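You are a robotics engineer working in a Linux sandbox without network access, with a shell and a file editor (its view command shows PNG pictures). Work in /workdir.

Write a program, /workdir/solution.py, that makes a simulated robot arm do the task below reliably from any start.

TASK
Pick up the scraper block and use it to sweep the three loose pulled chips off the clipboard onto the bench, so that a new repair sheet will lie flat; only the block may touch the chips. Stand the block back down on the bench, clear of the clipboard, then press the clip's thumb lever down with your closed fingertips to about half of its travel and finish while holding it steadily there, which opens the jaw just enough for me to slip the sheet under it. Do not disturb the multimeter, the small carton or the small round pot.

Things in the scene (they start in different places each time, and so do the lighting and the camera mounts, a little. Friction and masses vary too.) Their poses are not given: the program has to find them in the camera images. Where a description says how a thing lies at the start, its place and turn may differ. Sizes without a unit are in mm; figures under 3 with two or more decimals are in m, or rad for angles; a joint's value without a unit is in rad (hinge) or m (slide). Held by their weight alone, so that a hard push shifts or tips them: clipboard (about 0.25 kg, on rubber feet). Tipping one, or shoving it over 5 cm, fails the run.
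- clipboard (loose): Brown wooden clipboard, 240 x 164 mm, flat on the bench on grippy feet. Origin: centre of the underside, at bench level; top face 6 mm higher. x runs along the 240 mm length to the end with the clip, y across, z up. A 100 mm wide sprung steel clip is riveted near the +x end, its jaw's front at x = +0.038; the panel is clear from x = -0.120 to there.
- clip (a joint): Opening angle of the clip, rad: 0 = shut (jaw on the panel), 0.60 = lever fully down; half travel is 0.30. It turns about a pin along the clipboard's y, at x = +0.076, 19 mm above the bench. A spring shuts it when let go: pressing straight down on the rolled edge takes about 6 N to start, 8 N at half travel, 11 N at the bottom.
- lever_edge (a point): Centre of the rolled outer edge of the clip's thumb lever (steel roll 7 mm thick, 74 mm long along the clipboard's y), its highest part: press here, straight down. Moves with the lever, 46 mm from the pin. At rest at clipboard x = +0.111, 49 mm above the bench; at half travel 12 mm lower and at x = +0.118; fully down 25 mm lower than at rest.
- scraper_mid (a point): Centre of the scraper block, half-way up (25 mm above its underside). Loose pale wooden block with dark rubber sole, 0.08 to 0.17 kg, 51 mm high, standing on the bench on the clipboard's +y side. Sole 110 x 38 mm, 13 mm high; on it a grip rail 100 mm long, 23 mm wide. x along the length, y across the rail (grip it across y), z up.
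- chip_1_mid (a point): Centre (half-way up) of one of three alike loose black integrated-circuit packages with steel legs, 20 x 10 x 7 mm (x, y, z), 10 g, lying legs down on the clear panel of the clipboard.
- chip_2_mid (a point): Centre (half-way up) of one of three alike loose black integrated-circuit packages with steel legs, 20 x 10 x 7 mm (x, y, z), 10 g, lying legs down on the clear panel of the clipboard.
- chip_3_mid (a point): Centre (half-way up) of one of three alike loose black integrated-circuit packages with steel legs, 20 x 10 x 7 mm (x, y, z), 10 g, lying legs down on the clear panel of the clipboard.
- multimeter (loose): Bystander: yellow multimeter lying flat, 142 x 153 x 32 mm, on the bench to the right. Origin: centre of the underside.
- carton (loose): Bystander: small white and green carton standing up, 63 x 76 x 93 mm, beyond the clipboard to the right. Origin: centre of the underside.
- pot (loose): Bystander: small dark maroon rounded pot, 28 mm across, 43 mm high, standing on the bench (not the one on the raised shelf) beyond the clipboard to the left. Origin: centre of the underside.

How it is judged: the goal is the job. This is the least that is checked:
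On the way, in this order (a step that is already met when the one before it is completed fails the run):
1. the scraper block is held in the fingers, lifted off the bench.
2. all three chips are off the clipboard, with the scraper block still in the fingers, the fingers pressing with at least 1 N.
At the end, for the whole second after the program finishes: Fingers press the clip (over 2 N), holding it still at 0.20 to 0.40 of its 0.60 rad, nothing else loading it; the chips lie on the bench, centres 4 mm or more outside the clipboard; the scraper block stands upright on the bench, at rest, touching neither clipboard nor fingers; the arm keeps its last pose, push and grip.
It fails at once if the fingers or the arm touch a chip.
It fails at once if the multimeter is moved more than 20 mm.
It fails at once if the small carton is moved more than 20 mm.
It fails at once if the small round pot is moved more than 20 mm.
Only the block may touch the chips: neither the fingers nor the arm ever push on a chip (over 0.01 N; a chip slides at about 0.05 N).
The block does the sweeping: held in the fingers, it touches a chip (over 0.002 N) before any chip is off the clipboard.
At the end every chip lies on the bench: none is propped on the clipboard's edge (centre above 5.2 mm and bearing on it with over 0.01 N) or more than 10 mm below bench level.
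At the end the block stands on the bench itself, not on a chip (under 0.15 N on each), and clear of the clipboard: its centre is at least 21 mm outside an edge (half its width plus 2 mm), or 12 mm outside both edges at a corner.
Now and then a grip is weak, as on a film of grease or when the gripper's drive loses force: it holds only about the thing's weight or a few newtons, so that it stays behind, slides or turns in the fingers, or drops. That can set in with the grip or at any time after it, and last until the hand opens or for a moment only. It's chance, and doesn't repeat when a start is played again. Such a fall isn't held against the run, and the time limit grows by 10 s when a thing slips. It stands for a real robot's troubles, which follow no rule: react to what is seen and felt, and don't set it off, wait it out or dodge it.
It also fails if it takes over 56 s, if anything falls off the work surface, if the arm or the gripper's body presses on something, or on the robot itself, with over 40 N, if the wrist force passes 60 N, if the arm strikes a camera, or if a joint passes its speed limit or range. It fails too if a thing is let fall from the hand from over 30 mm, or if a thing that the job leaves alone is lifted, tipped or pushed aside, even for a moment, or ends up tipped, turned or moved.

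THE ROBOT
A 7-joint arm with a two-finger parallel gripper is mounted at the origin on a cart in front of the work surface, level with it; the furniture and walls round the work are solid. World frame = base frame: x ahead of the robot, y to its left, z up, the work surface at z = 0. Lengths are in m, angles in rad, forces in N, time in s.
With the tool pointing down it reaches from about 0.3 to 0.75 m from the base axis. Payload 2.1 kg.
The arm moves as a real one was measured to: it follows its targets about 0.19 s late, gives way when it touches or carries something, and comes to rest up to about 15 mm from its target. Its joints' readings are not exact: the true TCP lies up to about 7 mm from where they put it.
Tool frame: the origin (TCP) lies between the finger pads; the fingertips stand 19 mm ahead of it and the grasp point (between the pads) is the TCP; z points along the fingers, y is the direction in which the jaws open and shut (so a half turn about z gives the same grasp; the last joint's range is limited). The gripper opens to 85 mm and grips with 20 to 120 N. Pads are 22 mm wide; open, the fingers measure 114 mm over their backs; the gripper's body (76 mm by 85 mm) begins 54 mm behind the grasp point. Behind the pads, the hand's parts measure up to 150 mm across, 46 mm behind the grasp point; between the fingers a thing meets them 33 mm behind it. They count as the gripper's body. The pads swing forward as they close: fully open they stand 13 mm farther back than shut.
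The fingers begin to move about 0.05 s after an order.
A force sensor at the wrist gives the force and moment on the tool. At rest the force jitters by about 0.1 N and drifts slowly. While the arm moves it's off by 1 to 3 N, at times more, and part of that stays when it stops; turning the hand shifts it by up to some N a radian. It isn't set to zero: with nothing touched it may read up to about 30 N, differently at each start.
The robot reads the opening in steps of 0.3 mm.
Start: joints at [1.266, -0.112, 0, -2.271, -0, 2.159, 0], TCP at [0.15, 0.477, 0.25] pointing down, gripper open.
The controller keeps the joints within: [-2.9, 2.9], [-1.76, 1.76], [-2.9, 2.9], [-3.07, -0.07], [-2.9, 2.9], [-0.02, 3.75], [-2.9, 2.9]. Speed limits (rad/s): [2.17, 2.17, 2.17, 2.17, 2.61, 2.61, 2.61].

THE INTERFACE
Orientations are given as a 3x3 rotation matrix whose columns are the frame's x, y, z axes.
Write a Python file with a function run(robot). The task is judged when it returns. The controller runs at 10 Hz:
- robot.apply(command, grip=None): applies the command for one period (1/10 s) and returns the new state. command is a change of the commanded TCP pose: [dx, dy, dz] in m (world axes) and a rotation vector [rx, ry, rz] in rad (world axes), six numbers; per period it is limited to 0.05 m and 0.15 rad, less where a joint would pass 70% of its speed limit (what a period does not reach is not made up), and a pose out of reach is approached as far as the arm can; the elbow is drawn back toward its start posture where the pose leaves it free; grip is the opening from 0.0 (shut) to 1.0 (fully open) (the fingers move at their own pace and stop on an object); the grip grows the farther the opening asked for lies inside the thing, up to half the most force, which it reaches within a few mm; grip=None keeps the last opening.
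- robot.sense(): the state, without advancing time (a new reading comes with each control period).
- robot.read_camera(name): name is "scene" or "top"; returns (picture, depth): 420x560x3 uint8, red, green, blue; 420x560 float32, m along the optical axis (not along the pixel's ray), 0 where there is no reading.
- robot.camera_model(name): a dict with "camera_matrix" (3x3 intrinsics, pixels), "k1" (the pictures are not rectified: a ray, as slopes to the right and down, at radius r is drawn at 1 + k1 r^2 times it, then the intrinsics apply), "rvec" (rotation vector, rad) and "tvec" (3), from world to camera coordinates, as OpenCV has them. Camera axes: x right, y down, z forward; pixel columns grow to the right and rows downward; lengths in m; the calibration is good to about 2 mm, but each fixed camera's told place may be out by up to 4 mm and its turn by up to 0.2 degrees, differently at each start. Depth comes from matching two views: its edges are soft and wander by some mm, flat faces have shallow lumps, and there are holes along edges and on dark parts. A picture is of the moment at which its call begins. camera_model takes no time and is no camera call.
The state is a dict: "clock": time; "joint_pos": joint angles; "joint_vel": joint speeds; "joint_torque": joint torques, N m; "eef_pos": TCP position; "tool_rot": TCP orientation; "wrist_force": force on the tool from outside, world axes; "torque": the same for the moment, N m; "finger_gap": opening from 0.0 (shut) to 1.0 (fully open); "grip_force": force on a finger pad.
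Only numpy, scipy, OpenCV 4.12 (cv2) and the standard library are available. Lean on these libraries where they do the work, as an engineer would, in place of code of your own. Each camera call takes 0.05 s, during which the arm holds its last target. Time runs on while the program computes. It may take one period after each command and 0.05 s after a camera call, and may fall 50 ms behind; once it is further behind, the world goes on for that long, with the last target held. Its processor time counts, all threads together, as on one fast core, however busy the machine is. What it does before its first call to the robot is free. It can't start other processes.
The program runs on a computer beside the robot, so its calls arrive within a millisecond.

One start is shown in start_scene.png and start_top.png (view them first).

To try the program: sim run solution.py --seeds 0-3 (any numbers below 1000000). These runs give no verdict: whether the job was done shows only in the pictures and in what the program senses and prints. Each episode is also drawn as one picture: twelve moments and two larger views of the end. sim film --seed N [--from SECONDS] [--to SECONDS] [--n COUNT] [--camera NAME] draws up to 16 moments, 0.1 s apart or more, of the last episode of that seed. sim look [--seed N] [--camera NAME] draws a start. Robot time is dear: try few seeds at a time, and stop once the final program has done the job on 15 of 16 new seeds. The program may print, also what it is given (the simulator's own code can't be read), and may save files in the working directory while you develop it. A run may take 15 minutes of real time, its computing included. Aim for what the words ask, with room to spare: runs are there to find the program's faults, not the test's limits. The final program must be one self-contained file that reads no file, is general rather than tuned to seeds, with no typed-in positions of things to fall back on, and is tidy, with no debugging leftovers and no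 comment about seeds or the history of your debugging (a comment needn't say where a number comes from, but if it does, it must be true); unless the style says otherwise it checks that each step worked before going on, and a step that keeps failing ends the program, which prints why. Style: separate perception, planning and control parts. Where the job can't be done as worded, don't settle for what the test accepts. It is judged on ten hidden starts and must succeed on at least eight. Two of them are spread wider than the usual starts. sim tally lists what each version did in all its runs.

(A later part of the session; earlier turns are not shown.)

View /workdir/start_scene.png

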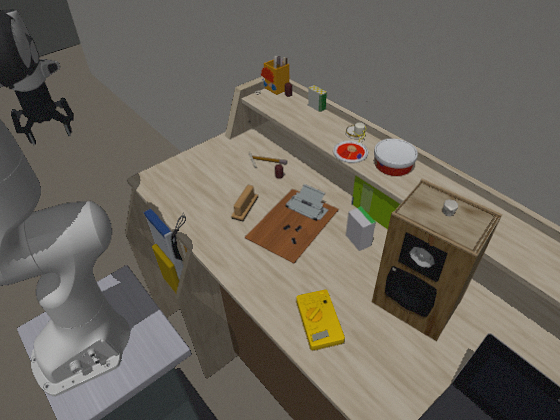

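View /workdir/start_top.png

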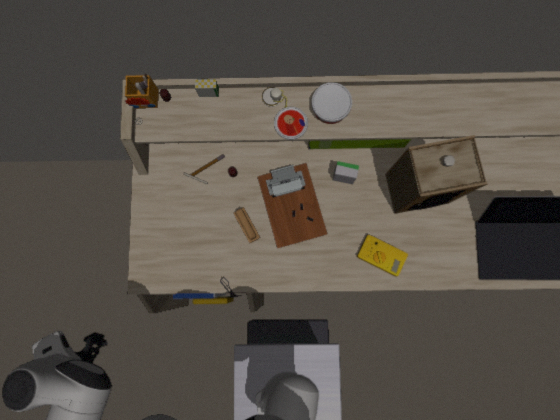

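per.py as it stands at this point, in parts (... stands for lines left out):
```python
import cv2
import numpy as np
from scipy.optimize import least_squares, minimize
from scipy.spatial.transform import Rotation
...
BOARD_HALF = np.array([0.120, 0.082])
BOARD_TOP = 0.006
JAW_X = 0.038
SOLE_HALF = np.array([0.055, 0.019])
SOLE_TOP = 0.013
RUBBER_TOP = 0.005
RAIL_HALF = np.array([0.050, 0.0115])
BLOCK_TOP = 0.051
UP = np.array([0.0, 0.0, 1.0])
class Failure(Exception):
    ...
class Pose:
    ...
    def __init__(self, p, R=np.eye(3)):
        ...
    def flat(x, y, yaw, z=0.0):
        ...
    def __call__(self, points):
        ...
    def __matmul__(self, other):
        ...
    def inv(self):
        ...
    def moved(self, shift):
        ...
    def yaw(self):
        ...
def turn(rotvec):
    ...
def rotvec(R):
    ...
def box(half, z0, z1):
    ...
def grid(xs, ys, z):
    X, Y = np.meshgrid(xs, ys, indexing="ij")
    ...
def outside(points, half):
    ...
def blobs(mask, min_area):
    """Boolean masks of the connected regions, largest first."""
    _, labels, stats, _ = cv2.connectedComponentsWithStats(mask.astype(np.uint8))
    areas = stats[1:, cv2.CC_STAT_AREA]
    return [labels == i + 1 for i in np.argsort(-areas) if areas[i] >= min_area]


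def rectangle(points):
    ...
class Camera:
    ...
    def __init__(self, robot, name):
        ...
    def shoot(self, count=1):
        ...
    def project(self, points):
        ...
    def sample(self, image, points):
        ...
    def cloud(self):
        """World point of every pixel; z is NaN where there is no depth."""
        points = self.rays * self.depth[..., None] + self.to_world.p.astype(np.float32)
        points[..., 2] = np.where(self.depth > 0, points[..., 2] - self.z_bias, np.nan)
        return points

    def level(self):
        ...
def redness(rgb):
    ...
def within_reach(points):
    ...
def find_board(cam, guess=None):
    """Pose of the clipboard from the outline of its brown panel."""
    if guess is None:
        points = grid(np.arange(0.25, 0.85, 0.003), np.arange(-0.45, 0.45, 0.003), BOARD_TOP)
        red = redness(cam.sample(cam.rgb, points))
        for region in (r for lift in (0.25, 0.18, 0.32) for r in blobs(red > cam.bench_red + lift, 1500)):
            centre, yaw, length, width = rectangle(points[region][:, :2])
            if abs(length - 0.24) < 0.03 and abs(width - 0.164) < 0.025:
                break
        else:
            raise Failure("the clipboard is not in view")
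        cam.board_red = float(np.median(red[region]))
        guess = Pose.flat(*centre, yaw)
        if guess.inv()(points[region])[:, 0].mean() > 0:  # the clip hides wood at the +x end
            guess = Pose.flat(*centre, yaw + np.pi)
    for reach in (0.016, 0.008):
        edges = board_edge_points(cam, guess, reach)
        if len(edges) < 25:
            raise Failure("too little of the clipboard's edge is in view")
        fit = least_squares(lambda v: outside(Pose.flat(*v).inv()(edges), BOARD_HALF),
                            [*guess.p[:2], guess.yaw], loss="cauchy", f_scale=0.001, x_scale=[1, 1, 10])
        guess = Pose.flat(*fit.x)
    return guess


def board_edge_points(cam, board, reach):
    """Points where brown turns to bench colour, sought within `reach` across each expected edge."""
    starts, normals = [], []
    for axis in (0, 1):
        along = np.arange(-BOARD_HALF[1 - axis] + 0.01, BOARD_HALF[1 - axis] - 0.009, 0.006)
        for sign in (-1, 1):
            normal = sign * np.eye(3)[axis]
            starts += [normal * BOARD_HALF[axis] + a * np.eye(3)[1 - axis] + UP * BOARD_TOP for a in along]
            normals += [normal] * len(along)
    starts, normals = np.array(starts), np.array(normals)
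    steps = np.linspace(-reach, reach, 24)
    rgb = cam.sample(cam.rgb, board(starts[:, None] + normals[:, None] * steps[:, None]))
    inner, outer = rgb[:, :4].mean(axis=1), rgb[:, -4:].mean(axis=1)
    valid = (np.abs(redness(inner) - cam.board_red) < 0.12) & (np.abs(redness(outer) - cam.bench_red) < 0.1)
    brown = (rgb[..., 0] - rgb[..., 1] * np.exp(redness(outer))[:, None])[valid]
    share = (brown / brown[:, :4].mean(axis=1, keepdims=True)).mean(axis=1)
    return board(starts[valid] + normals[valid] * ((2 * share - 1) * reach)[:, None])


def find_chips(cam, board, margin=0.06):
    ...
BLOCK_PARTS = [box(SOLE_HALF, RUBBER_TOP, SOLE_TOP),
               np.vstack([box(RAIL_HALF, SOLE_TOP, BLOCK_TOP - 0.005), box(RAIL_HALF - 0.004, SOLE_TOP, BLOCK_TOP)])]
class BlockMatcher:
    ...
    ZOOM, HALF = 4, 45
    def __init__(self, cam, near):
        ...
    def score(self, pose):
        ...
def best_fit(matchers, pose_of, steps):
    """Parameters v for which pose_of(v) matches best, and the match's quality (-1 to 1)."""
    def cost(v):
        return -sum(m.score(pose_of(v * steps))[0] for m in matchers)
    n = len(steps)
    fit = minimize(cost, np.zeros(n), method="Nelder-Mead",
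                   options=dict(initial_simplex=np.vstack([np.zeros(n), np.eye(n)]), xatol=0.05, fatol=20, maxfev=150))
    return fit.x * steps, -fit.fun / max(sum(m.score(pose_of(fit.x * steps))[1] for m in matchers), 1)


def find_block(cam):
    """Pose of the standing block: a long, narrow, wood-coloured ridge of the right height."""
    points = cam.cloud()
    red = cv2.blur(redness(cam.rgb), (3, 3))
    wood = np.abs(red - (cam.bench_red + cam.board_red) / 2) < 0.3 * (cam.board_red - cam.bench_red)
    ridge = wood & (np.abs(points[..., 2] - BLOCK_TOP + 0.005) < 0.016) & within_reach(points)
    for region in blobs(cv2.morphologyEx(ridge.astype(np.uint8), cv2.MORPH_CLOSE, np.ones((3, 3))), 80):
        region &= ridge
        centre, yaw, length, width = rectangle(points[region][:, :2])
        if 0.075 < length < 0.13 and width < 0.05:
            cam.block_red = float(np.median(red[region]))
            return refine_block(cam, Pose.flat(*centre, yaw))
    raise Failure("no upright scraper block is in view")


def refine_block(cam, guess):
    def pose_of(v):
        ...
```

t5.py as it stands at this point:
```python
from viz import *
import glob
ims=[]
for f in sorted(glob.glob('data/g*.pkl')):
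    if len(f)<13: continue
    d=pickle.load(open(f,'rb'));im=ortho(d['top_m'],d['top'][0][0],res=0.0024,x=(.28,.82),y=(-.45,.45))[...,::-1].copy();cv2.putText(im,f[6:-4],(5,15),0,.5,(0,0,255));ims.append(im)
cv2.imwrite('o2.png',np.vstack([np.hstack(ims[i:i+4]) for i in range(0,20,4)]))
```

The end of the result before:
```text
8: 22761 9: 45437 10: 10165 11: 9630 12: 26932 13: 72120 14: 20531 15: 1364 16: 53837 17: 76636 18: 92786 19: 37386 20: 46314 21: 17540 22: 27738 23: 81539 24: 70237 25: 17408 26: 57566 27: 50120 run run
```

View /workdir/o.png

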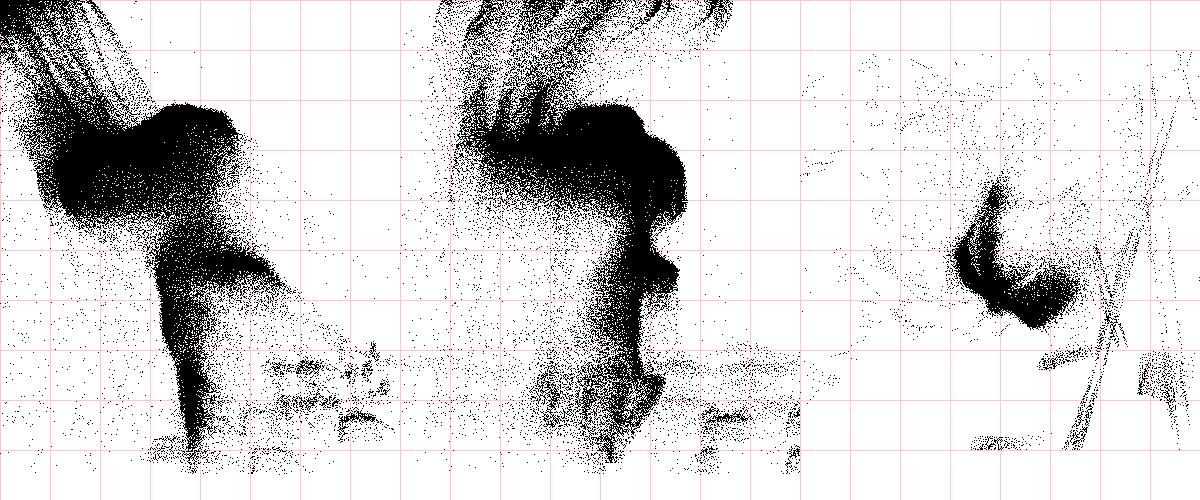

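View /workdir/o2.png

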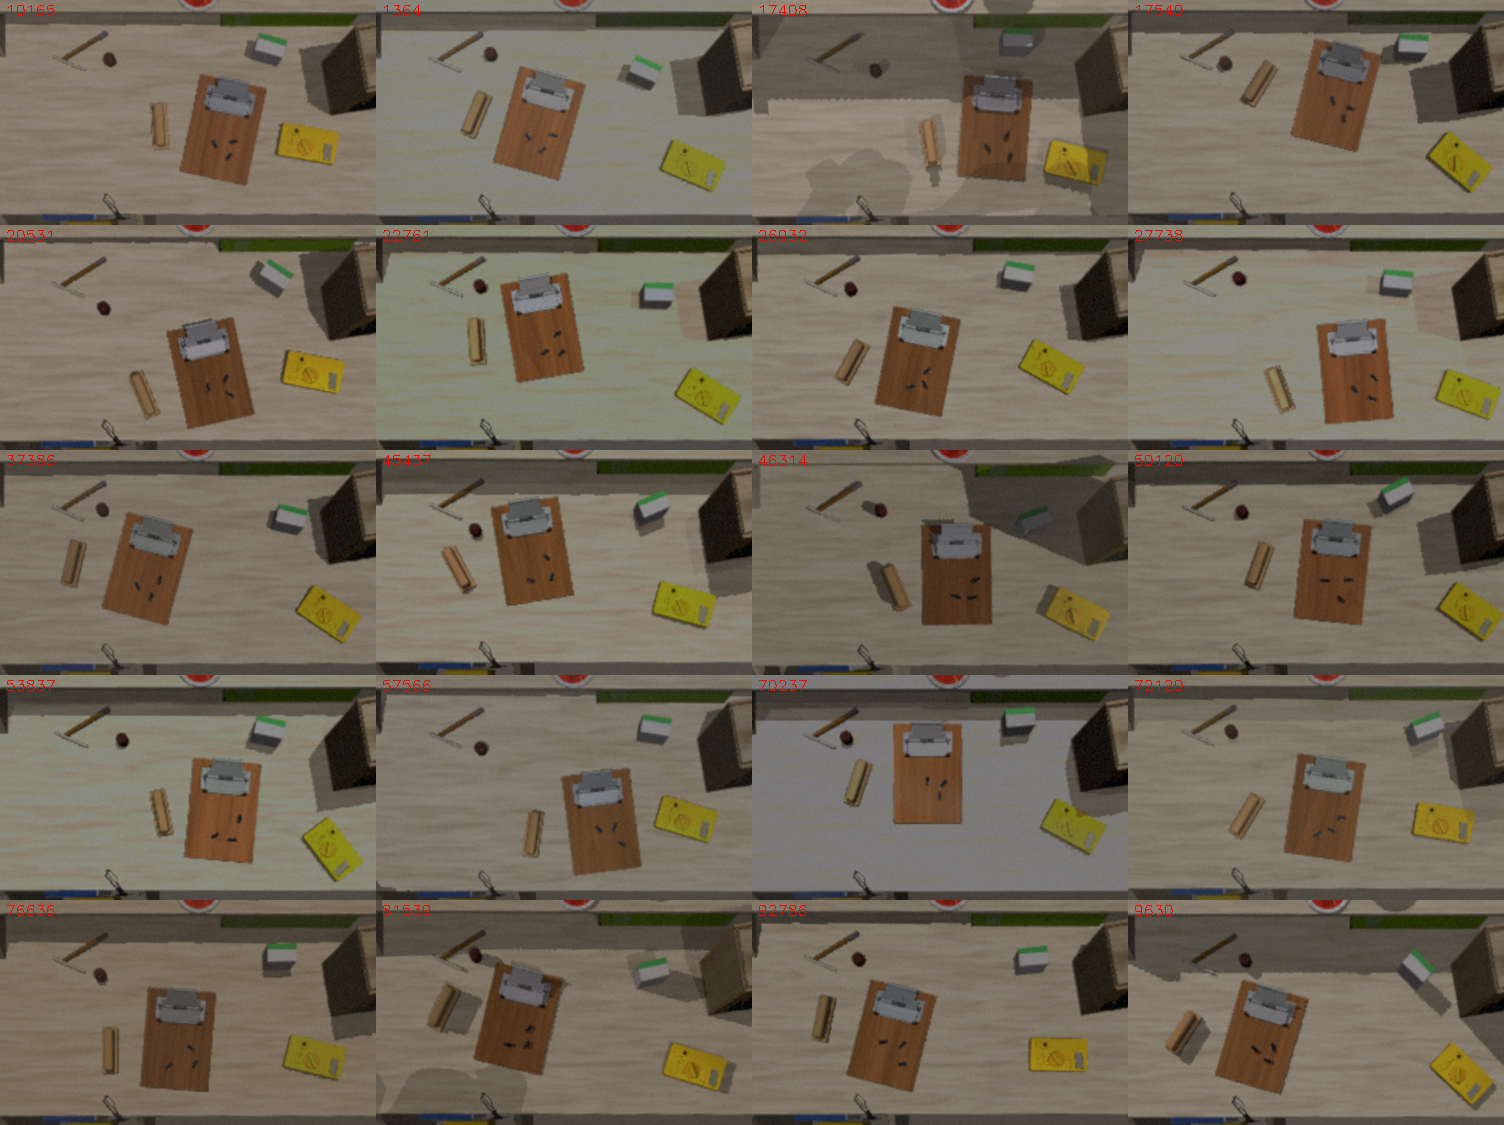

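```bash
cd /workdir; cat > solution.py <<'E'
"""Sweep three chips off a clipboard with a scraper block, then hold the clip half open.

Perception finds the things in the two fixed cameras, planning turns them into poses that
keep clear of the surroundings, control follows those poses, and Job runs and checks the steps.
Lengths are in m, angles in rad, forces in N.
"""
from collections import deque

import cv2
import numpy as np
from scipy.optimize import least_squares, minimize
from scipy.spatial.transform import Rotation

cv2.setNumThreads(1)

BOARD_HALF = np.array([0.120, 0.082])
BOARD_TOP = 0.006
JAW_X = 0.038
LEVER_X, LEVER_TOP = 0.111, 0.0525
HALF_TRAVEL_DROP = 0.012
SOLE_HALF = np.array([0.055, 0.019])
RUBBER_TOP, SOLE_TOP = 0.005, 0.013
RAIL_HALF = np.array([0.050, 0.0115])
BLOCK_TOP = 0.051
FINGERTIP = 0.019
FULL_OPENING = 0.085
PERIOD = 0.1
X, Y, UP = np.eye(3)


class Failure(Exception):
    """The job cannot go on; the message says why."""


class BadGrip(Exception):
    """The block is no longer held as it was gripped; the message says how that showed."""


# =================================================================== GEOMETRY
def turn(vector):
    return Rotation.from_rotvec(vector).as_matrix()


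class Pose:
    """A rigid frame: position p and rotation matrix R. Calling it maps points to its parent."""

    def __init__(self, p, R=np.eye(3)):
        self.p, self.R = np.array(p, float), np.array(R, float)

    @staticmethod
    def flat(x, y, yaw, z=0.0):
        return Pose([x, y, z], turn(UP * yaw))

    @property
    def yaw(self):
        return np.arctan2(self.R[1, 0], self.R[0, 0])

    def __call__(self, points):
        return np.asarray(points, float) @ self.R.T + self.p

    def __matmul__(self, other):
        return Pose(self(other.p), self.R @ other.R)

    def inv(self):
        return Pose(-self.R.T @ self.p, self.R.T)

    def moved(self, shift):
        return Pose(self.p + shift, self.R)

    def twist_to(self, other):
        """Shift and rotation vector, in the parent's axes, that lead to another pose."""
        return np.r_[other.p - self.p, Rotation.from_matrix(other.R @ self.R.T).as_rotvec()]

    def plus(self, twist):
        return Pose(self.p + twist[:3], turn(twist[3:]) @ self.R)

    def toward(self, other, share):
        return self.plus(share * self.twist_to(other))


def box(half, z0, z1):
    return np.array([[i * half[0], j * half[1], z] for i in (-1, 1) for j in (-1, 1) for z in (z0, z1)])


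def grid(xs, ys, z):
    gx, gy = np.meshgrid(xs, ys, indexing="ij")
    return np.dstack([gx, gy, np.full_like(gx, z)])


def outside(points, half):
    """Signed distance from a rectangle of points given in its frame."""
    d = np.abs(np.asarray(points)[..., :2]) - half
    return np.linalg.norm(np.maximum(d, 0), axis=-1) + np.minimum(d.max(axis=-1), 0)


# ================================================================= PERCEPTION
class Camera:
    """One fixed camera: its geometry, its latest picture and the colours it has learnt."""

    def __init__(self, robot, name):
        self.robot, self.name = robot, name
        model = robot.camera_model(name)
        self.K, self.k1 = np.asarray(model["camera_matrix"], float), float(model["k1"])
        self.from_world = Pose(np.ravel(model["tvec"]), turn(np.ravel(model["rvec"])))
        self.to_world = self.from_world.inv()
        self.shoot(2)
        rows, columns = self.depth.shape
        pixels = np.mgrid[:rows, :columns][::-1].reshape(2, -1).T.astype(np.float32)
        slopes = cv2.undistortPoints(pixels[:, None], self.K, np.array([self.k1, 0, 0, 0]))
        rays = np.dstack([slopes.reshape(rows, columns, 2), np.ones((rows, columns))])
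        self.rays = (rays @ self.to_world.R.T).astype(np.float32)

        self.z_bias = 0.0
        points = self.cloud()
        bench = (np.abs(points[..., 2]) < 0.015) & within_reach(points)
        self.z_bias = float(np.median(points[bench][:, 2]))
        self.bench_red = float(np.median(redness(self.rgb[bench])))
        self.board_red = self.block_red = None

    def shoot(self, count=1):
        """Take the mean of some pictures."""
        shots = [self.robot.read_camera(self.name) for _ in range(count)]
        self.rgb = sum(picture.astype(np.float32) for picture, _ in shots) / count + 1
        readings = sum((depth > 0).astype(np.float32) for _, depth in shots)
        self.depth = sum(depth for _, depth in shots) / np.maximum(readings, 1)

    def project(self, points):
        local = self.from_world(points)
        slopes = local[..., :2] / local[..., 2:]
        slopes = slopes * (1 + self.k1 * (slopes ** 2).sum(axis=-1, keepdims=True))
        return slopes * np.diag(self.K)[:2] + self.K[:2, 2]

    def sample(self, image, points):
        """Values of an image at the places where a 2D array of world points is drawn."""
        pixels = self.project(points).astype(np.float32)
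        return cv2.remap(image, pixels, None, cv2.INTER_LINEAR, borderMode=cv2.BORDER_REPLICATE)

    def redness_at(self, points):
        return float(np.median(redness(self.sample(self.rgb, points))))

    def cloud(self):
        """World point of every pixel; z is NaN where there is no depth."""
        points = self.rays * self.depth[..., None] + self.to_world.p.astype(np.float32)
        points[..., 2] = np.where(self.depth > 0, points[..., 2] - self.z_bias, np.nan)
        return points


def redness(rgb):
    """log(red / green), which shade hardly changes: bench < block < clipboard."""
    return np.log(rgb[..., 0] / rgb[..., 1])


def within_reach(points):
    return (np.hypot(points[..., 0], points[..., 1]) < 0.9) & (points[..., 0] > 0.28)


def blobs(mask, min_area):
    """Boolean masks of the connected regions, largest first."""
    _, labels, stats, _ = cv2.connectedComponentsWithStats(mask.astype(np.uint8))
    areas = stats[1:, cv2.CC_STAT_AREA]
    return [labels == i + 1 for i in np.argsort(-areas) if areas[i] >= min_area]


def rectangle(points):
    """Flat pose (long axis within a quarter turn of +x), length and width of a box round points."""
    centre, (a, b), angle = cv2.minAreaRect(points[:, :2].astype(np.float32))
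    yaw = np.radians(angle) + (np.pi / 2 if b > a else 0)
    return Pose.flat(*centre, (yaw + np.pi / 2) % np.pi - np.pi / 2), max(a, b), min(a, b)


PANEL_SAMPLES = grid(np.linspace(-0.10, 0.02, 12), np.linspace(-0.06, 0.06, 12), BOARD_TOP)
RAIL_SAMPLES = grid(np.linspace(-0.035, 0.035, 15), np.linspace(-0.003, 0.003, 3), BLOCK_TOP - 0.003)


def detect_board(cam):
    """Rough pose of the clipboard: a brown region of the right size."""
    points = grid(np.arange(0.25, 0.85, 0.003), np.arange(-0.45, 0.45, 0.003), BOARD_TOP)
    red = redness(cv2.blur(cam.sample(cam.rgb, points), (2, 2)))
    for excess in (0.25, 0.18, 0.32, 0.13):
        for region in blobs(red > cam.bench_red + excess, 1500):
            pose, length, width = rectangle(points[region])
            if np.abs([length, width] - 2 * BOARD_HALF).max() < 0.022:
                clip_at_far_end = pose.inv()(points[region])[:, 0].mean() < 0  # the clip hides wood
                return pose if clip_at_far_end else pose @ Pose.flat(0, 0, np.pi)
    raise Failure("the clipboard is not in view")


def board_edge_points(cam, board, reach):
    """Points where brown turns to bench colour, sought within `reach` across each expected edge."""
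    starts, normals = [], []
    for axis, across, along in ((0, X, Y), (1, Y, X)):
        span = BOARD_HALF[1 - axis] - 0.01
        for normal in (across, -across):
            for place in np.arange(-span, span, 0.006):
                starts.append(normal * BOARD_HALF[axis] + along * place + UP * BOARD_TOP)
                normals.append(normal)
    starts, normals = np.array(starts), np.array(normals)
    steps = np.linspace(-reach, reach, 24)
    rgb = cam.sample(cam.rgb, board(starts[:, None] + normals[:, None] * steps[:, None]))
    inner, outer = redness(rgb[:, :4].mean(axis=1)), redness(rgb[:, -4:].mean(axis=1))
    valid = (np.abs(inner - cam.board_red) < 0.12) & (np.abs(outer - cam.bench_red) < 0.1)
    brown = (rgb[..., 0] - rgb[..., 1] * np.exp(outer)[:, None])[valid]
    share = (brown / brown[:, :4].mean(axis=1, keepdims=True)).mean(axis=1)
    return board(starts[valid] + normals[valid] * ((2 * share - 1) * reach)[:, None])


def fit_board(cam, pose):
    """Refine a pose of the clipboard on its edges."""
    for reach in (0.03, 0.014, 0.008):
        edges = board_edge_points(cam, pose, reach)
        if len(edges) < 20:
            raise Failure("too little of the clipboard's edge is in view")
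        fit = least_squares(lambda v: outside(Pose.flat(*v).inv()(edges), BOARD_HALF),
                            [*pose.p[:2], pose.yaw], loss="cauchy", f_scale=reach / 8,
                            x_scale=[1, 1, 10], ftol=1e-4)
        pose = Pose.flat(*fit.x)
    return pose


def find_chips(cam, board, margin):
    """Board-frame points of each small, dark, colourless patch on the clear panel or within `margin` of it."""
    step, border = 0.0015, 0.03
    points = grid(np.arange(-BOARD_HALF[0] - margin - border, JAW_X - 0.008, step),
                  np.arange(-BOARD_HALF[1] - margin - border, BOARD_HALF[1] + margin + border, step), BOARD_TOP)
    rgb = cv2.GaussianBlur(cam.sample(cam.rgb, board(points)), (0, 0), 0.8)
    surroundings = cv2.morphologyEx(rgb[..., 0], cv2.MORPH_CLOSE, np.ones((19, 19), np.uint8))
    distance = outside(points, BOARD_HALF)
    dark = rgb[..., 0] < np.where(distance < -0.003, 0.8, 0.55) * surroundings
    grey = redness(rgb) < (cam.bench_red + cam.board_red) / 2 + np.where(distance < -0.003, 0.04, -0.04)
    return [points[region][:, :2] for region in blobs(dark & grey & (distance < margin), 45e-6 / step ** 2)]


def detect_block(cam):
    """Rough pose of the standing block: a long, narrow, wood-coloured ridge of the right height."""
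    points = cam.cloud()
    red = cv2.blur(redness(cam.rgb), (3, 3))
    wood = np.abs(red - (cam.bench_red + cam.board_red) / 2) < 0.33 * (cam.board_red - cam.bench_red)
    ridge = wood & (np.abs(points[..., 2] - BLOCK_TOP + 0.003) < 0.015) & within_reach(points)
    for region in blobs(cv2.morphologyEx(ridge.astype(np.uint8), cv2.MORPH_CLOSE, np.ones((3, 3))), 80):
        pose, length, width = rectangle(points[region & ridge])
        if 0.07 < length < 0.13 and width < 0.05:
            return pose
    raise Failure("no upright scraper block is in view")


class BlockMatcher:
    """Fits the outline of the block's wooden parts to the wood-coloured pixels of a picture."""
    ZOOM, HALF = 4, 45
    WOOD = [box(SOLE_HALF, RUBBER_TOP, SOLE_TOP),
            np.vstack([box(RAIL_HALF, SOLE_TOP, BLOCK_TOP - 0.005), box(RAIL_HALF - 0.004, SOLE_TOP, BLOCK_TOP)])]
    HAND = [box((0.017, 0.026), -0.02, 0.023), box((0.024, 0.045), -0.12, -0.015), box((0.024, 0.07), -0.07, -0.035)]

    def __init__(self, cam, near, hand=None):
        self.cam = cam
        centre = cam.project(near(UP * BLOCK_TOP / 2))
        self.corner = centre - self.HALF - 0.5
        patch = cv2.getRectSubPix(cam.rgb, (2 * self.HALF + 1,) * 2, tuple(centre))
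        red = redness(cv2.resize(patch, None, fx=self.ZOOM, fy=self.ZOOM))
        self.wood = np.interp(red, [cam.bench_red, cam.block_red, cam.board_red], [-1, 1, -1]).astype(np.float32)
        if hand is not None:
            self.wood[self.outline(hand, self.HAND) > 0] = 0

    def outline(self, pose, parts):
        mask = np.zeros(self.wood.shape, np.uint8)
        for part in parts:
            pixels = (self.cam.project(pose(part)) - self.corner) * self.ZOOM - 0.5
            cv2.fillConvexPoly(mask, cv2.convexHull(np.rint(pixels * 16).astype(np.int32)), 1, shift=4)
        return mask

    def fit(self, pose_of, steps):
        """The best matching pose_of(three numbers), and the share of its visible outline that is wood."""
        def cost(v):
            mask = self.outline(pose_of(v * steps), self.WOOD)
            return -cv2.mean(self.wood, mask)[0] * cv2.countNonZero(mask)

        options = dict(initial_simplex=np.vstack([np.zeros(3), np.eye(3)]), xatol=0.05, fatol=20, maxfev=150)
        pose = pose_of(minimize(cost, np.zeros(3), method="Nelder-Mead", options=options).x * steps)
        covered = self.wood[self.outline(pose, self.WOOD) > 0]
        return pose, np.sum(covered > 0) / max(np.count_nonzero(covered), 1)


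def fit_standing_block(cam, guess, hand=None):
    """Place and turn of the block standing near `guess`, and the quality of the match."""
    return BlockMatcher(cam, guess, hand).fit(lambda v: guess @ Pose.flat(*v), np.array([0.005, 0.005, 0.07]))


def fit_held_block(cam, expected, hand):
    """Pose of a block that may have slid or turned between the pads, and the quality of the match."""
    def pose_of(v):
        return expected @ Pose([v[0], 0, v[1]], turn(Y * v[2]))
    return BlockMatcher(cam, expected, hand).fit(pose_of, np.array([0.004, -0.005, 0.07]))


def block_height(cam, block):
    """Height that the depth picture gives to the top of the block's rail."""
    heights = cam.sample(np.ascontiguousarray(cam.cloud()[..., 2]), block(RAIL_SAMPLES))
    heights = heights[np.isfinite(heights)]
    return float(np.median(heights)) if heights.size else 0.0


def find_obstacles(cam, board, block):
    """Tops of everything else that stands on the bench, and places where there is no bench."""
    points = cam.cloud()
    solid = cv2.erode((points[..., 2] > 0.016).astype(np.uint8), np.ones((2, 2))) > 0
    tops = points[::2, ::2][(solid & within_reach(points))[::2, ::2]]
    tops = tops[(outside(board.inv()(tops), BOARD_HALF) > 0.014) & (outside(block.inv()(tops), SOLE_HALF) > 0.008)]
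    rays = cam.rays[::3, ::3][points[::3, ::3, 2] < -0.04]
    void = cam.to_world.p - rays * cam.to_world.p[2] / rays[:, 2:]
    found = np.vstack([tops, void])
    return found[np.linalg.norm(found[:, :2] - board.p[:2], axis=1) < 0.45]


# =================================================================== PLANNING
GRIP_HEIGHT = 0.044     # TCP above the block's underside
CARRY_HEIGHT = 0.021    # clears chips on the panel, yet a block that slides down stays between the fingers
SWEEP_TILT = 0.30       # leading edge down, so that it can follow the chips over the board's edge
SWEEP_GAP = 0.0015      # leading edge above the panel
SWEEP_DIP = 0.0035      # leading edge below the panel once past the board's edge
SWEEP_OVERRUN = 0.022   # how far past the board's edge it pushes
TOOL_DOWN = np.diag([1.0, -1.0, -1.0])
GRASP = Pose(UP * GRIP_HEIGHT, TOOL_DOWN)

# Envelopes as spheres (x, y, z, radius), in the tool's and in the block's frame.
HAND_SPHERES = np.array([[0, 0, 0, 0.022], [0, 0.045, -0.046, 0.028], [0, -0.045, -0.046, 0.028],
                         [0, 0, -0.075, 0.043], [0, 0, -0.11, 0.043], [0, 0, -0.145, 0.043], [0, 0, -0.19, 0.05],
                         [0.045, 0.045, -0.18, 0.035], [0, 0, -0.28, 0.09]])
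BLOCK_SPHERES = np.array([[x, 0, 0.012, 0.023] for x in np.linspace(-0.04, 0.04, 5)])


def clearance(pose, spheres, obstacles):
    """Least gap between spheres carried by `pose` and the columns under the obstacle points."""
    offset = pose(spheres[:, :3])[:, None] - obstacles
    offset[..., 2] = np.maximum(offset[..., 2], 0)
    return float((np.linalg.norm(offset, axis=2) - spheres[:, 3:]).min(initial=1.0))


def held_clearance(block, obstacles):
    return min(clearance(block, BLOCK_SPHERES, obstacles), clearance(block @ GRASP, HAND_SPHERES, obstacles))


def first_clear(options, gap_of, wanted):
    """The first option that leaves the wanted gap, or else the roomiest."""
    gaps = []
    for option in options:
        gaps.append(gap_of(option))
        if gaps[-1] >= wanted:
            return option
    return options[int(np.argmax(gaps))]


class Stroke:
    """One pass of the tilted block across the panel, toward the board's +y (side 1) or -y (side -1).

    `travel` is how far the block's leading edge is past the board's edge on that side.
    """

    def __init__(self, chips, side):
        self.side = side
        span = 2 * SOLE_HALF[0] - 0.012
        far_end = max(chip[:, 0].max() for chip in chips)
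        near_end = min(chip[:, 0].min() for chip in chips if chip[:, 0].min() > far_end - span or len(chips) == 1)
        self.x = min((far_end + near_end) / 2, JAW_X - SOLE_HALF[0] - 0.008)
        hindmost = min((side * chip[:, 1]).min() for chip in chips) - BOARD_HALF[1]
        self.start = float(np.clip(hindmost - 0.012, -2 * BOARD_HALF[1] + 0.005, -0.03))

    def block(self, travel, height):
        """Board-frame pose of the block with its leading edge `height` above the panel."""
        edge = Pose([self.x, self.side * (BOARD_HALF[1] + travel), BOARD_TOP + height], turn(-X * self.side * SWEEP_TILT))
        return edge @ Pose(-Y * self.side * SOLE_HALF[1])

    def waypoints(self):
        """(travel, height) for each period: level, then slower and down as the sole passes the edge."""
        travel, step = self.start, 0.0
        while travel < SWEEP_OVERRUN:
            step = np.clip(0.005 if travel < -0.022 else 0.0025, step - 0.0007, step + 0.0007)
            travel = min(travel + step, SWEEP_OVERRUN)
            yield travel, np.clip(-np.tan(SWEEP_TILT) * (travel + 0.001), -SWEEP_DIP, SWEEP_GAP)

    def landing(self):
        """Board-frame spheres round the place where the chips will come to lie."""
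        y = self.side * (BOARD_HALF[1] + SWEEP_OVERRUN + 0.018)
        return np.array([[self.x + dx, y, 0, 0.02] for dx in np.linspace(-0.035, 0.035, 5)])

    def clearance(self, board, obstacles):
        poses = [board @ self.block(travel, 0) for travel in np.linspace(self.start, SWEEP_OVERRUN, 4)]
        return min(clearance(board, self.landing(), obstacles), *(held_clearance(p, obstacles) for p in poses))


def plan_stroke(board, chips, obstacles):
    """Sweep away from the block's side of the board if there is room, otherwise toward it."""
    return first_clear([Stroke(chips, -1), Stroke(chips, 1)], lambda s: s.clearance(board, obstacles), 0.012)


def plan_parking(board, home, stroke, obstacles):
    """A free place for the block on the bench, near where it stood and clear of board and chips."""
    start = board.inv()(home.p)
    shifts = sorted(((dx, dy) for dx in np.arange(0, -0.081, -0.02) for dy in np.arange(0, 0.101, 0.02)),
                    key=lambda shift: np.hypot(*shift))
    places = [board @ Pose([start[0] + dx, max(start[1], BOARD_HALF[1] + 0.06) + dy, 0]) for dx, dy in shifts]

    def gap(place):
        to_chips = outside((place.inv() @ board)(stroke.landing()[:, :3]), SOLE_HALF) - stroke.landing()[:, 3]
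        return min(held_clearance(place, obstacles), to_chips.min())
    return first_clear(places, gap, 0.025)


def plan_carry(start, goal, obstacles):
    """Block poses leading to `goal`: straight if that is clear, otherwise round or over what is in the way."""
    def gap(path):
        legs = zip([start] + path, path)
        return min(held_clearance(a.toward(b, u), obstacles) for a, b in legs for u in np.linspace(0, 1, 7))

    middle = start.toward(goal, 0.5)
    paths = [[goal], [middle.moved(-0.03 * X), goal], [start.moved(-0.04 * X), goal.moved(-0.04 * X), goal],
             [start.moved(0.04 * UP), goal.moved(0.04 * UP), goal]]
    return first_clear(paths, gap, min(0.015, held_clearance(start, obstacles) - 0.001, held_clearance(goal, obstacles) - 0.001))


def plan_press(board, obstacles, offset):
    """Tool pose touching the lever's roll, pads' width across it; leant back if the shelf is close."""
    def pose(lean, y):
        tip = Pose([LEVER_X + 0.002 + offset, y, LEVER_TOP], turn(-Y * lean) @ TOOL_DOWN)
        return board @ tip @ Pose(-UP * FINGERTIP)

    options = [pose(lean, y) for lean in (0, 0.1, 0.2, 0.3) for y in (0, 0.012)]
    pressed = board.R @ [0.006, 0, -HALF_TRAVEL_DROP]
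    return first_clear(options, lambda p: clearance(p.moved(pressed), HAND_SPHERES, obstacles), 0.012)


# ==================================================================== CONTROL
# The arm's links (offset, length, twist in quarter turns) and the dead band that friction gives each joint.
LINKS = [(0, 0.333, 0), (0, 0, -1), (0, 0.316, 1), (0.0825, 0, 1), (-0.0825, 0.384, -1), (0, 0, 1), (0.088, 0, 1)]
DEAD_BAND = np.array([0.002, 0.016, 0.002, 0.016, 0.014, 0.021, 0.013])


def jacobian(joints, tcp):
    frame, columns = Pose(np.zeros(3)), []
    for (offset, length, twist), angle in zip(LINKS, joints):
        frame = frame @ Pose(X * offset, turn(X * twist * np.pi / 2)) @ Pose(UP * length, turn(UP * angle))
        axis = frame.R[:, 2]
        columns.append(np.r_[np.cross(axis, tcp - frame.p), axis])
    return np.array(columns).T


class Arm:
    """Follows reference poses, making up for the joints' friction and for steady errors."""
    ERROR_LIMIT = np.array([0.003] * 3 + [0.01] * 3)
    TRIM_LIMIT = np.array([0.015] * 3 + [0.05] * 3)

    def __init__(self, robot):
        self.robot = robot
        self.state = robot.sense()
        self.command = self.pose
        self.references = deque([self.pose] * 3, maxlen=3)  # the arm is about two periods late
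        self.slack = np.zeros(7)  # which side of its dead band each joint is driven to, -1 to 1
        self.trim = np.zeros(6)

    @property
    def pose(self):
        return Pose(self.state["eef_pos"], self.state["tool_rot"])

    @property
    def reference(self):
        return self.references[-1]

    @property
    def force(self):
        return np.asarray(self.state["wrist_force"])

    @property
    def opening(self):
        return self.state["finger_gap"] * FULL_OPENING

    def send(self, target, opening=None):
        """Command a pose for one period, without any correction."""
        twist = self.command.twist_to(target)
        twist /= max(1, np.linalg.norm(twist[:3]) / 0.05, np.linalg.norm(twist[3:]) / 0.15)
        self.command = self.command.plus(twist)
        self.state = self.robot.apply(twist, None if opening is None else opening / FULL_OPENING)

    def track(self, reference, opening=None):
        """Follow a reference pose for one period."""
        J = jacobian(self.state["joint_pos"], self.pose.p)
        advance = self.reference.twist_to(reference)
        error = np.clip(self.pose.twist_to(self.references[0]), -self.ERROR_LIMIT, self.ERROR_LIMIT)
        self.slack = np.clip(self.slack + np.linalg.pinv(J) @ (advance + 0.4 * error) / 0.003, -1, 1)
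        if np.linalg.norm(advance[:3]) < 0.008:
            self.trim = np.clip(self.trim + 0.12 * error, -self.TRIM_LIMIT, self.TRIM_LIMIT)
        self.references.append(reference)
        self.send(reference.plus(J @ (DEAD_BAND * self.slack) + self.trim + 0.3 * error), opening)

    def move(self, goal, speed, opening=None, watch=None):
        """Go smoothly to a pose at a mean speed; `watch` is called every few periods."""
        start = self.reference
        twist = start.twist_to(goal)
        distance, angle = np.linalg.norm(twist[:3]), np.linalg.norm(twist[3:])
        count = int(np.ceil(max(distance / speed, angle / 0.6, 3.5 * np.sqrt(distance), 0.3) / PERIOD))
        for i in range(1, count + 1):
            u = i / count
            self.track(start.plus(twist * u * u * (3 - 2 * u)), opening)
            if watch and i % 3 == 0:
                watch()

    def settle(self, tolerance=0.0015):
        """Let the arm reach its reference."""
        for i in range(12):
            before = self.pose.p
            self.track(self.reference)
            if i and max(np.linalg.norm(self.pose.p - self.reference.p), 2 * np.linalg.norm(self.pose.p - before)) < tolerance:
                return
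        if np.linalg.norm(self.pose.p - self.reference.p) > 0.012:
            raise Failure("the arm does not reach the pose asked of it")

    def rest(self, periods, opening=None):
        """Keep the command as it is; returns the mean wrist force."""
        forces = []
        for _ in range(periods):
            self.send(self.command, opening)
            forces.append(self.force)
        return np.mean(forces, axis=0)

    def accept_pose(self):
        """Take the present pose as the reference, as after a contact."""
        self.references.extend([self.pose] * 3)

    def lower_until_touch(self, floor, speed=0.015):
        """Go down until something is felt or the TCP is at height `floor`; returns whether it touched."""
        free = deque([self.force[2]], maxlen=6)
        trims = deque([self.trim], maxlen=2)
        while self.pose.p[2] > floor:
            height = self.pose.p[2]
            self.track(self.reference.moved(-UP * speed * PERIOD))
            load = self.force[2] - np.median(free)
            stalled = height - self.pose.p[2] < 0.4 * speed * PERIOD
            behind = self.pose.p[2] - self.references[0].p[2]
            if load > 4 or (stalled and (load > 1.5 or behind > 0.008)):
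                self.trim = trims[0]
                self.accept_pose()
                return True
            if load < 1.0:
                free.append(self.force[2])
            trims.append(self.trim)
        self.accept_pose()
        return False

    def set_fingers(self, opening):
        """Work the fingers, the arm keeping still, until they stop."""
        self.rest(2, opening)
        for _ in range(12):
            before = self.opening
            self.rest(1)
            if abs(self.opening - before) < 0.0005:
                break


# ==================================================================== THE JOB
OPEN, SHUT = 0.060, 0.0
HOVER = 0.07            # hand above its grasp, fingertips well over the block
MIN_MATCH = 0.7
MAX_SLIP = 0.005
EDGE_MARGIN = 0.004     # no part of a chip may be seen nearer than this to the board
ATTEMPTS = 4


class Job:
    """The steps of the task, each one checked. Poses are as the scene camera sees them unless said otherwise."""

    def __init__(self, robot):
        self.arm = Arm(robot)
        self.top, self.cam = Camera(robot, "top"), Camera(robot, "scene")
        self.holding = False

    def say(self, text):
        print(f"{self.arm.state['clock']:5.1f} s  {text}")

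    def survey(self):
        """Find everything while the arm is out of the way, and plan where chips and block will go."""
        board, found = detect_board(self.top), []
        for cam in (self.top, self.cam):
            cam.board_red = cam.redness_at(board(PANEL_SAMPLES))
            board = fit_board(cam, board)
            block = found[0][1].moved(board.p - found[0][0].p) if found else detect_block(cam)
            cam.block_red = cam.redness_at(block(RAIL_SAMPLES))
            found.append((board, fit_standing_block(cam, block)[0]))
        (top_board, top_block), (self.board, self.block) = found
        self.to_world = (top_board.p - self.board.p) / 2  # the cameras' errors are independent: take their mean
        self.obstacles = find_obstacles(self.top, top_board, top_block) + (self.board.p - top_board.p)
        self.chips = find_chips(self.cam, self.board, 0) + find_chips(self.top, top_board, 0)
        if not self.chips:
            raise Failure("no chips are seen on the clipboard")
        stroke = plan_stroke(self.board, self.chips, self.obstacles)
        self.side = stroke.side
        self.parking = plan_parking(self.board, self.block, stroke, self.obstacles)
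        self.say(f"clipboard, block and chips found; sweeping to the {'left' if self.side > 0 else 'right'}")

    # ------------------------------------------------------------ holding the block
    def tool_for(self, block):
        return block.moved(self.to_arm) @ self.in_hand.inv()

    def block_for(self, tool):
        return (tool @ self.in_hand).moved(-self.to_arm)

    def pick_up(self):
        """Grip the standing block, learn how it sits in the hand and lift it."""
        arm = self.arm
        grasp = self.block.moved(self.to_world) @ GRASP
        arm.move(grasp.moved(UP * HOVER), 0.27, OPEN)
        arm.settle(0.004)
        arm.move(grasp, 0.08)
        arm.settle()
        arm.set_fingers(SHUT)
        arm.accept_pose()
        self.holding = True

        # The pads centre and square the block; only its pitch stays as it stood.
        tool = arm.pose
        length = Pose.flat(0, 0, tool.yaw).R[:, 0]
        across = tool.R[:, 1] * -1
        standing = Pose(tool.p, np.column_stack([length, across, np.cross(length, across)]))
        standing = standing @ Pose(-UP * (tool.p[2] - self.block.p[2]))
        self.in_hand = tool.inv() @ standing
        self.cam.shoot(2)
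        guess = standing.moved(-self.to_world)
        self.block, _ = fit_standing_block(self.cam, guess, tool.moved(-self.to_world))
        self.to_arm = standing.p - self.block.p
        self.seen_in_hand = self.in_hand
        self.check_fingers()
        arm.move(tool.moved(UP * (CARRY_HEIGHT - self.block.p[2])), 0.05)
        arm.settle(0.003)
        self.check_grip()
        self.say("block lifted")

    def check_fingers(self):
        if abs(self.arm.opening - 2 * RAIL_HALF[1]) > 0.005:
            raise BadGrip(f"the fingers are {self.arm.opening * 1000:.0f} mm apart")
        if self.arm.state["grip_force"] < 15:
            raise BadGrip(f"the fingers press with only {self.arm.state['grip_force']:.0f} N")

    def measure_slip(self):
        """How far the sole's corners are from where the hand should have them."""
        self.cam.shoot()
        tool = self.arm.pose
        expected = self.block_for(tool)
        seen, match = fit_held_block(self.cam, expected, tool.moved(-self.to_arm))
        self.seen_in_hand = tool.inv() @ seen.moved(self.to_arm)
        corners = box(SOLE_HALF, 0, 0)
        return np.linalg.norm(seen(corners) - expected(corners), axis=1).max() if match > MIN_MATCH else np.inf

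    def check_grip(self):
        self.check_fingers()
        if self.measure_slip() > MAX_SLIP:
            self.arm.rest(1)
            slip = self.measure_slip()
            if slip > MAX_SLIP:
                raise BadGrip(f"the block is {slip * 1000:.0f} mm out of place in the fingers")

    def carry_to(self, goal):
        for block in plan_carry(self.block_for(self.arm.reference), goal, self.obstacles):
            self.arm.move(self.tool_for(block), 0.13, watch=self.check_grip)
        self.arm.settle(0.002)
        self.check_grip()

    def put_down(self):
        """Stand the block on what is under it, let go, rise and find it again."""
        arm = self.arm
        held = self.block_for(arm.pose)
        seen = (arm.pose @ self.seen_in_hand).moved(-self.to_arm)
        upright = self.tool_for(Pose.flat(*held.p[:2], held.yaw, held.p[2]))
        if np.linalg.norm(arm.pose.twist_to(upright)[3:]) > 0.05:
            arm.move(upright.moved(UP * max(0, BOARD_TOP + 0.004 - held.p[2])), 0.05)
        touched = arm.lower_until_touch(upright.p[2] - held.p[2] - 0.004)
        height = self.block_for(arm.pose).p[2]
        arm.set_fingers(OPEN)
        self.holding = False
        arm.move(arm.reference.moved(UP * HOVER), 0.12)
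        arm.settle(0.005)
        self.locate_block(Pose.flat(*seen.p[:2], seen.yaw))
        self.say(f"block put down {touched} {height:.4f}")

    def locate_block(self, guess):
        """Find the block, which should stand near `guess`, and check that it is upright."""
        self.cam.shoot(2)
        self.board = fit_board(self.cam, self.board)
        if self.gap_to_board(guess) < -0.01:
            guess = guess.moved(UP * BOARD_TOP)
        fits = [fit_standing_block(self.cam, guess @ Pose(X * slide)) for slide in (0, -0.025, 0.025)]
        self.block, match = max(fits, key=lambda fit: fit[1])
        if match < MIN_MATCH or block_height(self.cam, self.block) < BLOCK_TOP - 0.012:
            raise Failure("the block does not stand upright where it was let go")

    def gap_to_board(self, block):
        sole = grid(np.linspace(-1, 1, 7) * SOLE_HALF[0], np.linspace(-1, 1, 3) * SOLE_HALF[1], 0.0)
        return outside((self.board.inv() @ block)(sole), BOARD_HALF).min()

    # --------------------------------------------------------------------- sweeping
    def sweep(self, stroke):
        """Feel for the panel behind the chips, then push them over the edge and rise."""
        arm = self.arm

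        def tool(travel, height):
            return self.tool_for(self.board @ stroke.block(travel, height))

        self.carry_to(self.board @ stroke.block(stroke.start, CARRY_HEIGHT - BOARD_TOP))
        expected = tool(stroke.start, 0).p[2]
        touched = arm.lower_until_touch(expected - 0.006)
        panel = arm.pose.p[2] - expected
        self.say(f"panel {panel:.4f}")
        if not touched or abs(panel) > 0.004:
            raise BadGrip(f"the block met the panel {panel * 1000:+.0f} mm from the expected height")
        arm.move(tool(stroke.start, panel + SWEEP_GAP), 0.02)
        arm.settle(0.001)
        free, relief = arm.rest(2), 0.0
        for travel, height in stroke.waypoints():
            arm.track(tool(travel, panel + height + relief))
            self.check_fingers()
            load = arm.force - free
            if np.linalg.norm(load[:2]) > 8:
                self.say("the block meets resistance: stroke cut short")
                arm.accept_pose()
                break
            relief = np.clip(relief + np.clip(0.0003 * (load[2] - 2.5), -0.0002, 0.001), 0, 0.006)
        else:
            for _ in range(2):
                arm.track(arm.reference)
        arm.move(arm.reference.moved(UP * (CARRY_HEIGHT - SWEEP_GAP)), 0.05)
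        self.check_grip()

    def look_for_chips(self):
        """Note the chips that are still on the board or close against it."""
        self.cam.shoot(3)
        self.board = fit_board(self.cam, self.board)
        found = find_chips(self.cam, self.board, 0.015)
        self.chips = [chip for chip in found if np.percentile(outside(chip, BOARD_HALF), 10) < EDGE_MARGIN]
        self.say(f"{len(self.chips)} chip(s) still on or against the clipboard")

    def clear_board(self):
        """Sweep until the board is clear and park the block, gripping anew whenever the grip goes bad."""
        strokes = 0
        for _ in range(ATTEMPTS + 1):
            try:
                stood_level = self.gap_to_board(self.block) > 0.005
                self.pick_up()
                if self.chips is None or not stood_level:
                    self.carry_to(self.parking.moved(UP * CARRY_HEIGHT))
                    self.look_for_chips()
                while self.chips and stood_level:
                    if strokes == ATTEMPTS:
                        raise Failure(f"chips remain on the clipboard after {strokes} strokes")
                    stroke, self.chips = Stroke(self.chips, self.side), None
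                    self.sweep(stroke)
                    strokes += 1
                    self.carry_to(self.parking.moved(UP * CARRY_HEIGHT))
                    self.look_for_chips()
                self.put_down()
                if not self.chips and self.gap_to_board(self.block) > 0.015:
                    return
            except BadGrip as trouble:
                self.say(f"gripping anew: {trouble}")
                self.arm.accept_pose()
                self.put_down()
        raise Failure("the block cannot be held long enough to finish the sweeping")

    # --------------------------------------------------------------------- pressing
    def press_lever(self):
        """Press the lever down by the height that makes half its travel, and keep it there."""
        arm = self.arm
        for offset in (0, -0.006, 0.006):
            touch = plan_press(self.board, self.obstacles, offset).moved(self.to_world)
            arm.move(touch.moved(UP * 0.04), 0.2, SHUT)
            arm.move(touch.moved(UP * 0.016), 0.06)
            arm.settle()
            free = arm.rest(3)
            if arm.lower_until_touch(touch.p[2] - 0.009) and self.push_lever(free):
                return
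            self.say("the lever was not pressed properly")
            arm.accept_pose()
            arm.move(touch.moved(UP * 0.04), 0.06)
        raise Failure("the lever cannot be held at half travel")

    def push_lever(self, free):
        """From first touch, push straight down; returns whether the lever is held still at half travel."""
        arm = self.arm
        top = arm.pose.p[2]
        for _ in range(60):
            remaining = HALF_TRAVEL_DROP - (top - arm.pose.p[2])
            if remaining < 0.0007 or np.linalg.norm(arm.force - free) > 16:
                break
            arm.send(arm.command.moved(-UP * np.clip(0.25 * remaining, 0.0005, 0.0016)))
        arm.rest(4)
        before = arm.pose.p
        load = (arm.rest(6) - free)[2]
        drop = top - arm.pose.p[2]
        self.say(f"lever {drop * 1000:.1f} mm down under {load:.1f} N")
        return abs(drop - HALF_TRAVEL_DROP) < 0.0025 and 4.5 < load < 13 and np.linalg.norm(arm.pose.p - before) < 0.001


def run(robot):
    job = Job(robot)
    try:
        job.survey()
        job.clear_board()
        job.press_lever()
        job.say("done")
    except Failure as reason:
        job.say(f"stopped: {reason}")
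E
cat > off.py <<'E'
import solution as S, pickle, glob, time, numpy as np, cv2
from solution import *
np.set_printoptions(precision=0,suppress=True,linewidth=200)
s0=pickle.load(open('data/g0.pkl','rb'))['s']
class Fake:
    def __init__(s,f): s.d=pickle.load(open(f,"rb")); s.i=0
    def camera_model(s,n): return s.d[n+'_m']
    def read_camera(s,n): s.i+=1; return s.d[n][s.i%3]
    def sense(s): return s0
Job.say=lambda *a:0
if __name__=='__main__':
 for f in sorted(glob.glob('data/g*.pkl')):
  r=Fake(f);t=time.process_time();j=Job(r)
  try: j.survey()
  except Failure as e: print(f,e);continue
  t=time.process_time()-t
  st=[Stroke(j.chips,s) for s in(-1,1)]
  m=fit_standing_block(j.cam,j.block)[1]
  pp=plan_press(j.board,j.obstacles,0);s=st[j.side>0]
  t2=time.process_time();path=plan_carry(j.block.moved(UP*.021),j.board@s.block(s.start,.015),j.obstacles);t2=time.process_time()-t2
  print('%-6s'%f[6:-4],'%.2f %.2f'%(t,t2),j.board.p[:2]*1e3,j.to_world[:2]*2e3,'n',[len(c) for c in j.chips],'x%.0f'%(st[0].x*1e3),'clr',np.array([s.clearance(j.board,j.obstacles) for s in st])*1e3,j.side,'park',(j.parking.p-j.block.p)[:2]*1e3,'m%.2f h%.0f'%(m,block_height(j.cam,j.block)*1e3),'press',j.board.inv()(pp.p)[:2]*1e3,'%.0f'%(clearance(pp,HAND_SPHERES,j.obstacles)*1e3),len(path),len(j.obstacles),len(find_chips(j.cam,j.board,.015)))
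E
python3 off.py
```

```text
0      0.17 0.02 [533.  98.] [ 6. -2.] n [103, 103, 75, 63, 58, 50] x-37 clr [83. 61.] -1 park [0. 0.] m0.95 h50 press [113.   0.] 65 1 4499 3
1      0.16 0.02 [516. -13.] [-3.  6.] n [90, 85, 73, 46, 44, 34] x-39 clr [66. 85.] -1 park [0. 0.] m0.95 h50 press [113.  -0.] 86 1 5324 3
10165  0.15 0.02 [511. -85.] [-1. -0.] n [98, 88, 85, 54, 53, 45] x-42 clr [-3. 51.] 1 park [ 8. 39.] m0.95 h49 press [113.  -0.] 42 1 5247 3
1364   0.14 0.02 [527.  53.] [-1.  6.] n [78, 70, 69, 57, 50, 47] x-40 clr [102. 107.] -1 park [0. 0.] m0.95 h49 press [113.   0.] 77 1 4973 3
17408  0.17 0.02 [ 513. -138.] [2. 6.] n [106, 94, 94, 67, 65, 60] x-41 clr [-5. 39.] 1 park [ 3. 40.] m0.94 h50 press [113.   0.] 43 1 5247 3
17540  0.14 0.02 [592. -48.] [1. 0.] n [86, 80, 76, 65, 65, 59] x-31 clr [38. 96.] -1 park [ 0. -0.] m0.95 h48 press [111.   0.] 23 1 5053 3
2      0.16 0.02 [548. -38.] [4. 0.] n [106, 100, 100, 61, 57, 51] x-34 clr [81. 84.] -1 park [0. 0.] m0.93 h51 press [113.   0.] 53 1 5396 3
20531  0.14 0.02 [466. -56.] [-0.  2.] n [108, 102, 90, 66, 58, 53] x-38 clr [33. 49.] -1 park [-0.  0.] m0.93 h52 press [113.   0.] 109 1 5499 3
22761  0.14 0.02 [578.  52.] [-4.  0.] n [110, 101, 99, 37, 33, 33] x-43 clr [70. 92.] -1 park [0. 0.] m0.96 h48 press [113.   0.] 28 1 4786 3
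26932  0.24 0.03 [493.  47.] [1. 6.] n [85, 81, 76, 64, 54, 50] x-41 clr [64. 71.] -1 park [0. 0.] m0.68 h48 press [113.  -0.] 106 1 4552 3
27738  0.20 0.03 [465. -95.] [4. 1.] n [94, 91, 88, 49, 43, 40] x-41 clr [37. 52.] -1 park [-0. -0.] m0.94 h52 press [113.   0.] 55 1 5277 3
3      0.21 0.02 [561.  51.] [ 2. -1.] n [93, 86, 78, 71, 61, 61] x-37 clr [104.  84.] -1 park [0. 0.] m0.94 h44 press [113.   0.] 41 1 4783 3
37386  0.22 0.02 [528.  89.] [9. 9.] n [85, 83, 83, 54, 46, 44] x-41 clr [102.  81.] -1 park [0. 0.] m0.93 h46 press [113.   0.] 71 1 4366 3
4      0.24 0.03 [537. -32.] [-1.  1.] n [89, 86, 81, 26, 26, 23] x-30 clr [ 79. 108.] -1 park [0. 0.] m0.94 h49 press [113.   0.] 61 1 5415 3
45437  0.17 0.02 [572.  79.] [ 7. -3.] n [92, 92, 86, 67, 56, 51] x-42 clr [69. 50.] -1 park [0. 0.] m0.93 h49 press [113.   0.] 32 1 4449 3
46314  0.14 0.02 [522. -40.] [-0. -1.] n [94, 87, 79, 61, 58, 49] x-31 clr [52. 82.] -1 park [0. 0.] m0.95 h49 press [113.   0.] 71 1 5354 3
5      0.14 0.02 [496. -11.] [-0.  1.] n [69, 64, 62, 40, 33, 30] x-43 clr [56. 88.] -1 park [0. 0.] m0.96 h49 press [113.   0.] 71 1 5039 3
50120  0.13 0.02 [525. -39.] [ 4. -1.] n [84, 82, 82, 63, 49, 37] x-39 clr [ 68. 112.] -1 park [ 0. -0.] m0.93 h48 press [113.   0.] 53 1 5145 3
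53837  0.14 0.02 [499. -79.] [-3. -4.] n [80, 80, 79, 44, 39, 39] x-40 clr [51. 80.] -1 park [-0.  0.] m0.93 h49 press [113.   0.] 40 1 5345 3
57566  0.16 0.02 [468. -92.] [2. 2.] n [93, 88, 83, 64, 63, 62] x-35 clr [-8. 35.] 1 park [-3. 20.] m0.94 h50 press [113.   0.] 77 1 5390 3
6      0.15 0.02 [ 514. -103.] [-0. -3.] n [99, 80, 76, 52, 50, 46] x-46 clr [ 6. 48.] 1 park [ 1. 20.] m0.93 h49 press [113.   0.] 35 1 5328 3
7      0.22 0.03 [498.  94.] [5. 3.] n [107, 105, 104, 67, 59, 55] x-32 clr [79. 85.] -1 park [0. 0.] m0.92 h52 press [113.   0.] 86 1 4768 3
70237  0.21 0.03 [583.  19.] [ 3. 10.] n [77, 75, 58, 56, 43, 41] x-35 clr [91. 77.] -1 park [0. 0.] m0.96 h49 press [111.   0.] 22 1 5082 3
72120  0.21 0.03 [499. -21.] [4. 0.] n [106, 89, 86, 79, 71, 70] x-41 clr [67. 86.] -1 park [ 0. -0.] m0.96 h51 press [113.  -0.] 95 1 5309 3
76636  0.23 0.03 [488.  23.] [-2.  1.] n [101, 96, 91, 75, 68, 66] x-40 clr [79. 79.] -1 park [-0.  0.] m0.93 h49 press [113.   0.] 112 1 5106 3
81539  0.14 0.02 [533. 112.] [ 3. -2.] n [124, 118, 111, 58, 51, 44] x-39 clr [104.  91.] -1 park [0. 0.] m0.95 h46 press [113.   0.] 68 1 4214 3
92786  0.17 0.03 [496. 108.] [0. 8.] n [103, 97, 91, 48, 48, 45] x-35 clr [74. 80.] -1 park [0. 0.] m0.91 h49 press [113.   0.] 82 1 4186 3
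9630   0.18 0.02 [493. 129.] [0. 2.] n [100, 90, 89, 52, 36] x-31 clr [76. 82.] -1 park [0. 0.] m0.95 h47 press [113.   0.] 71 1 4424 3
```

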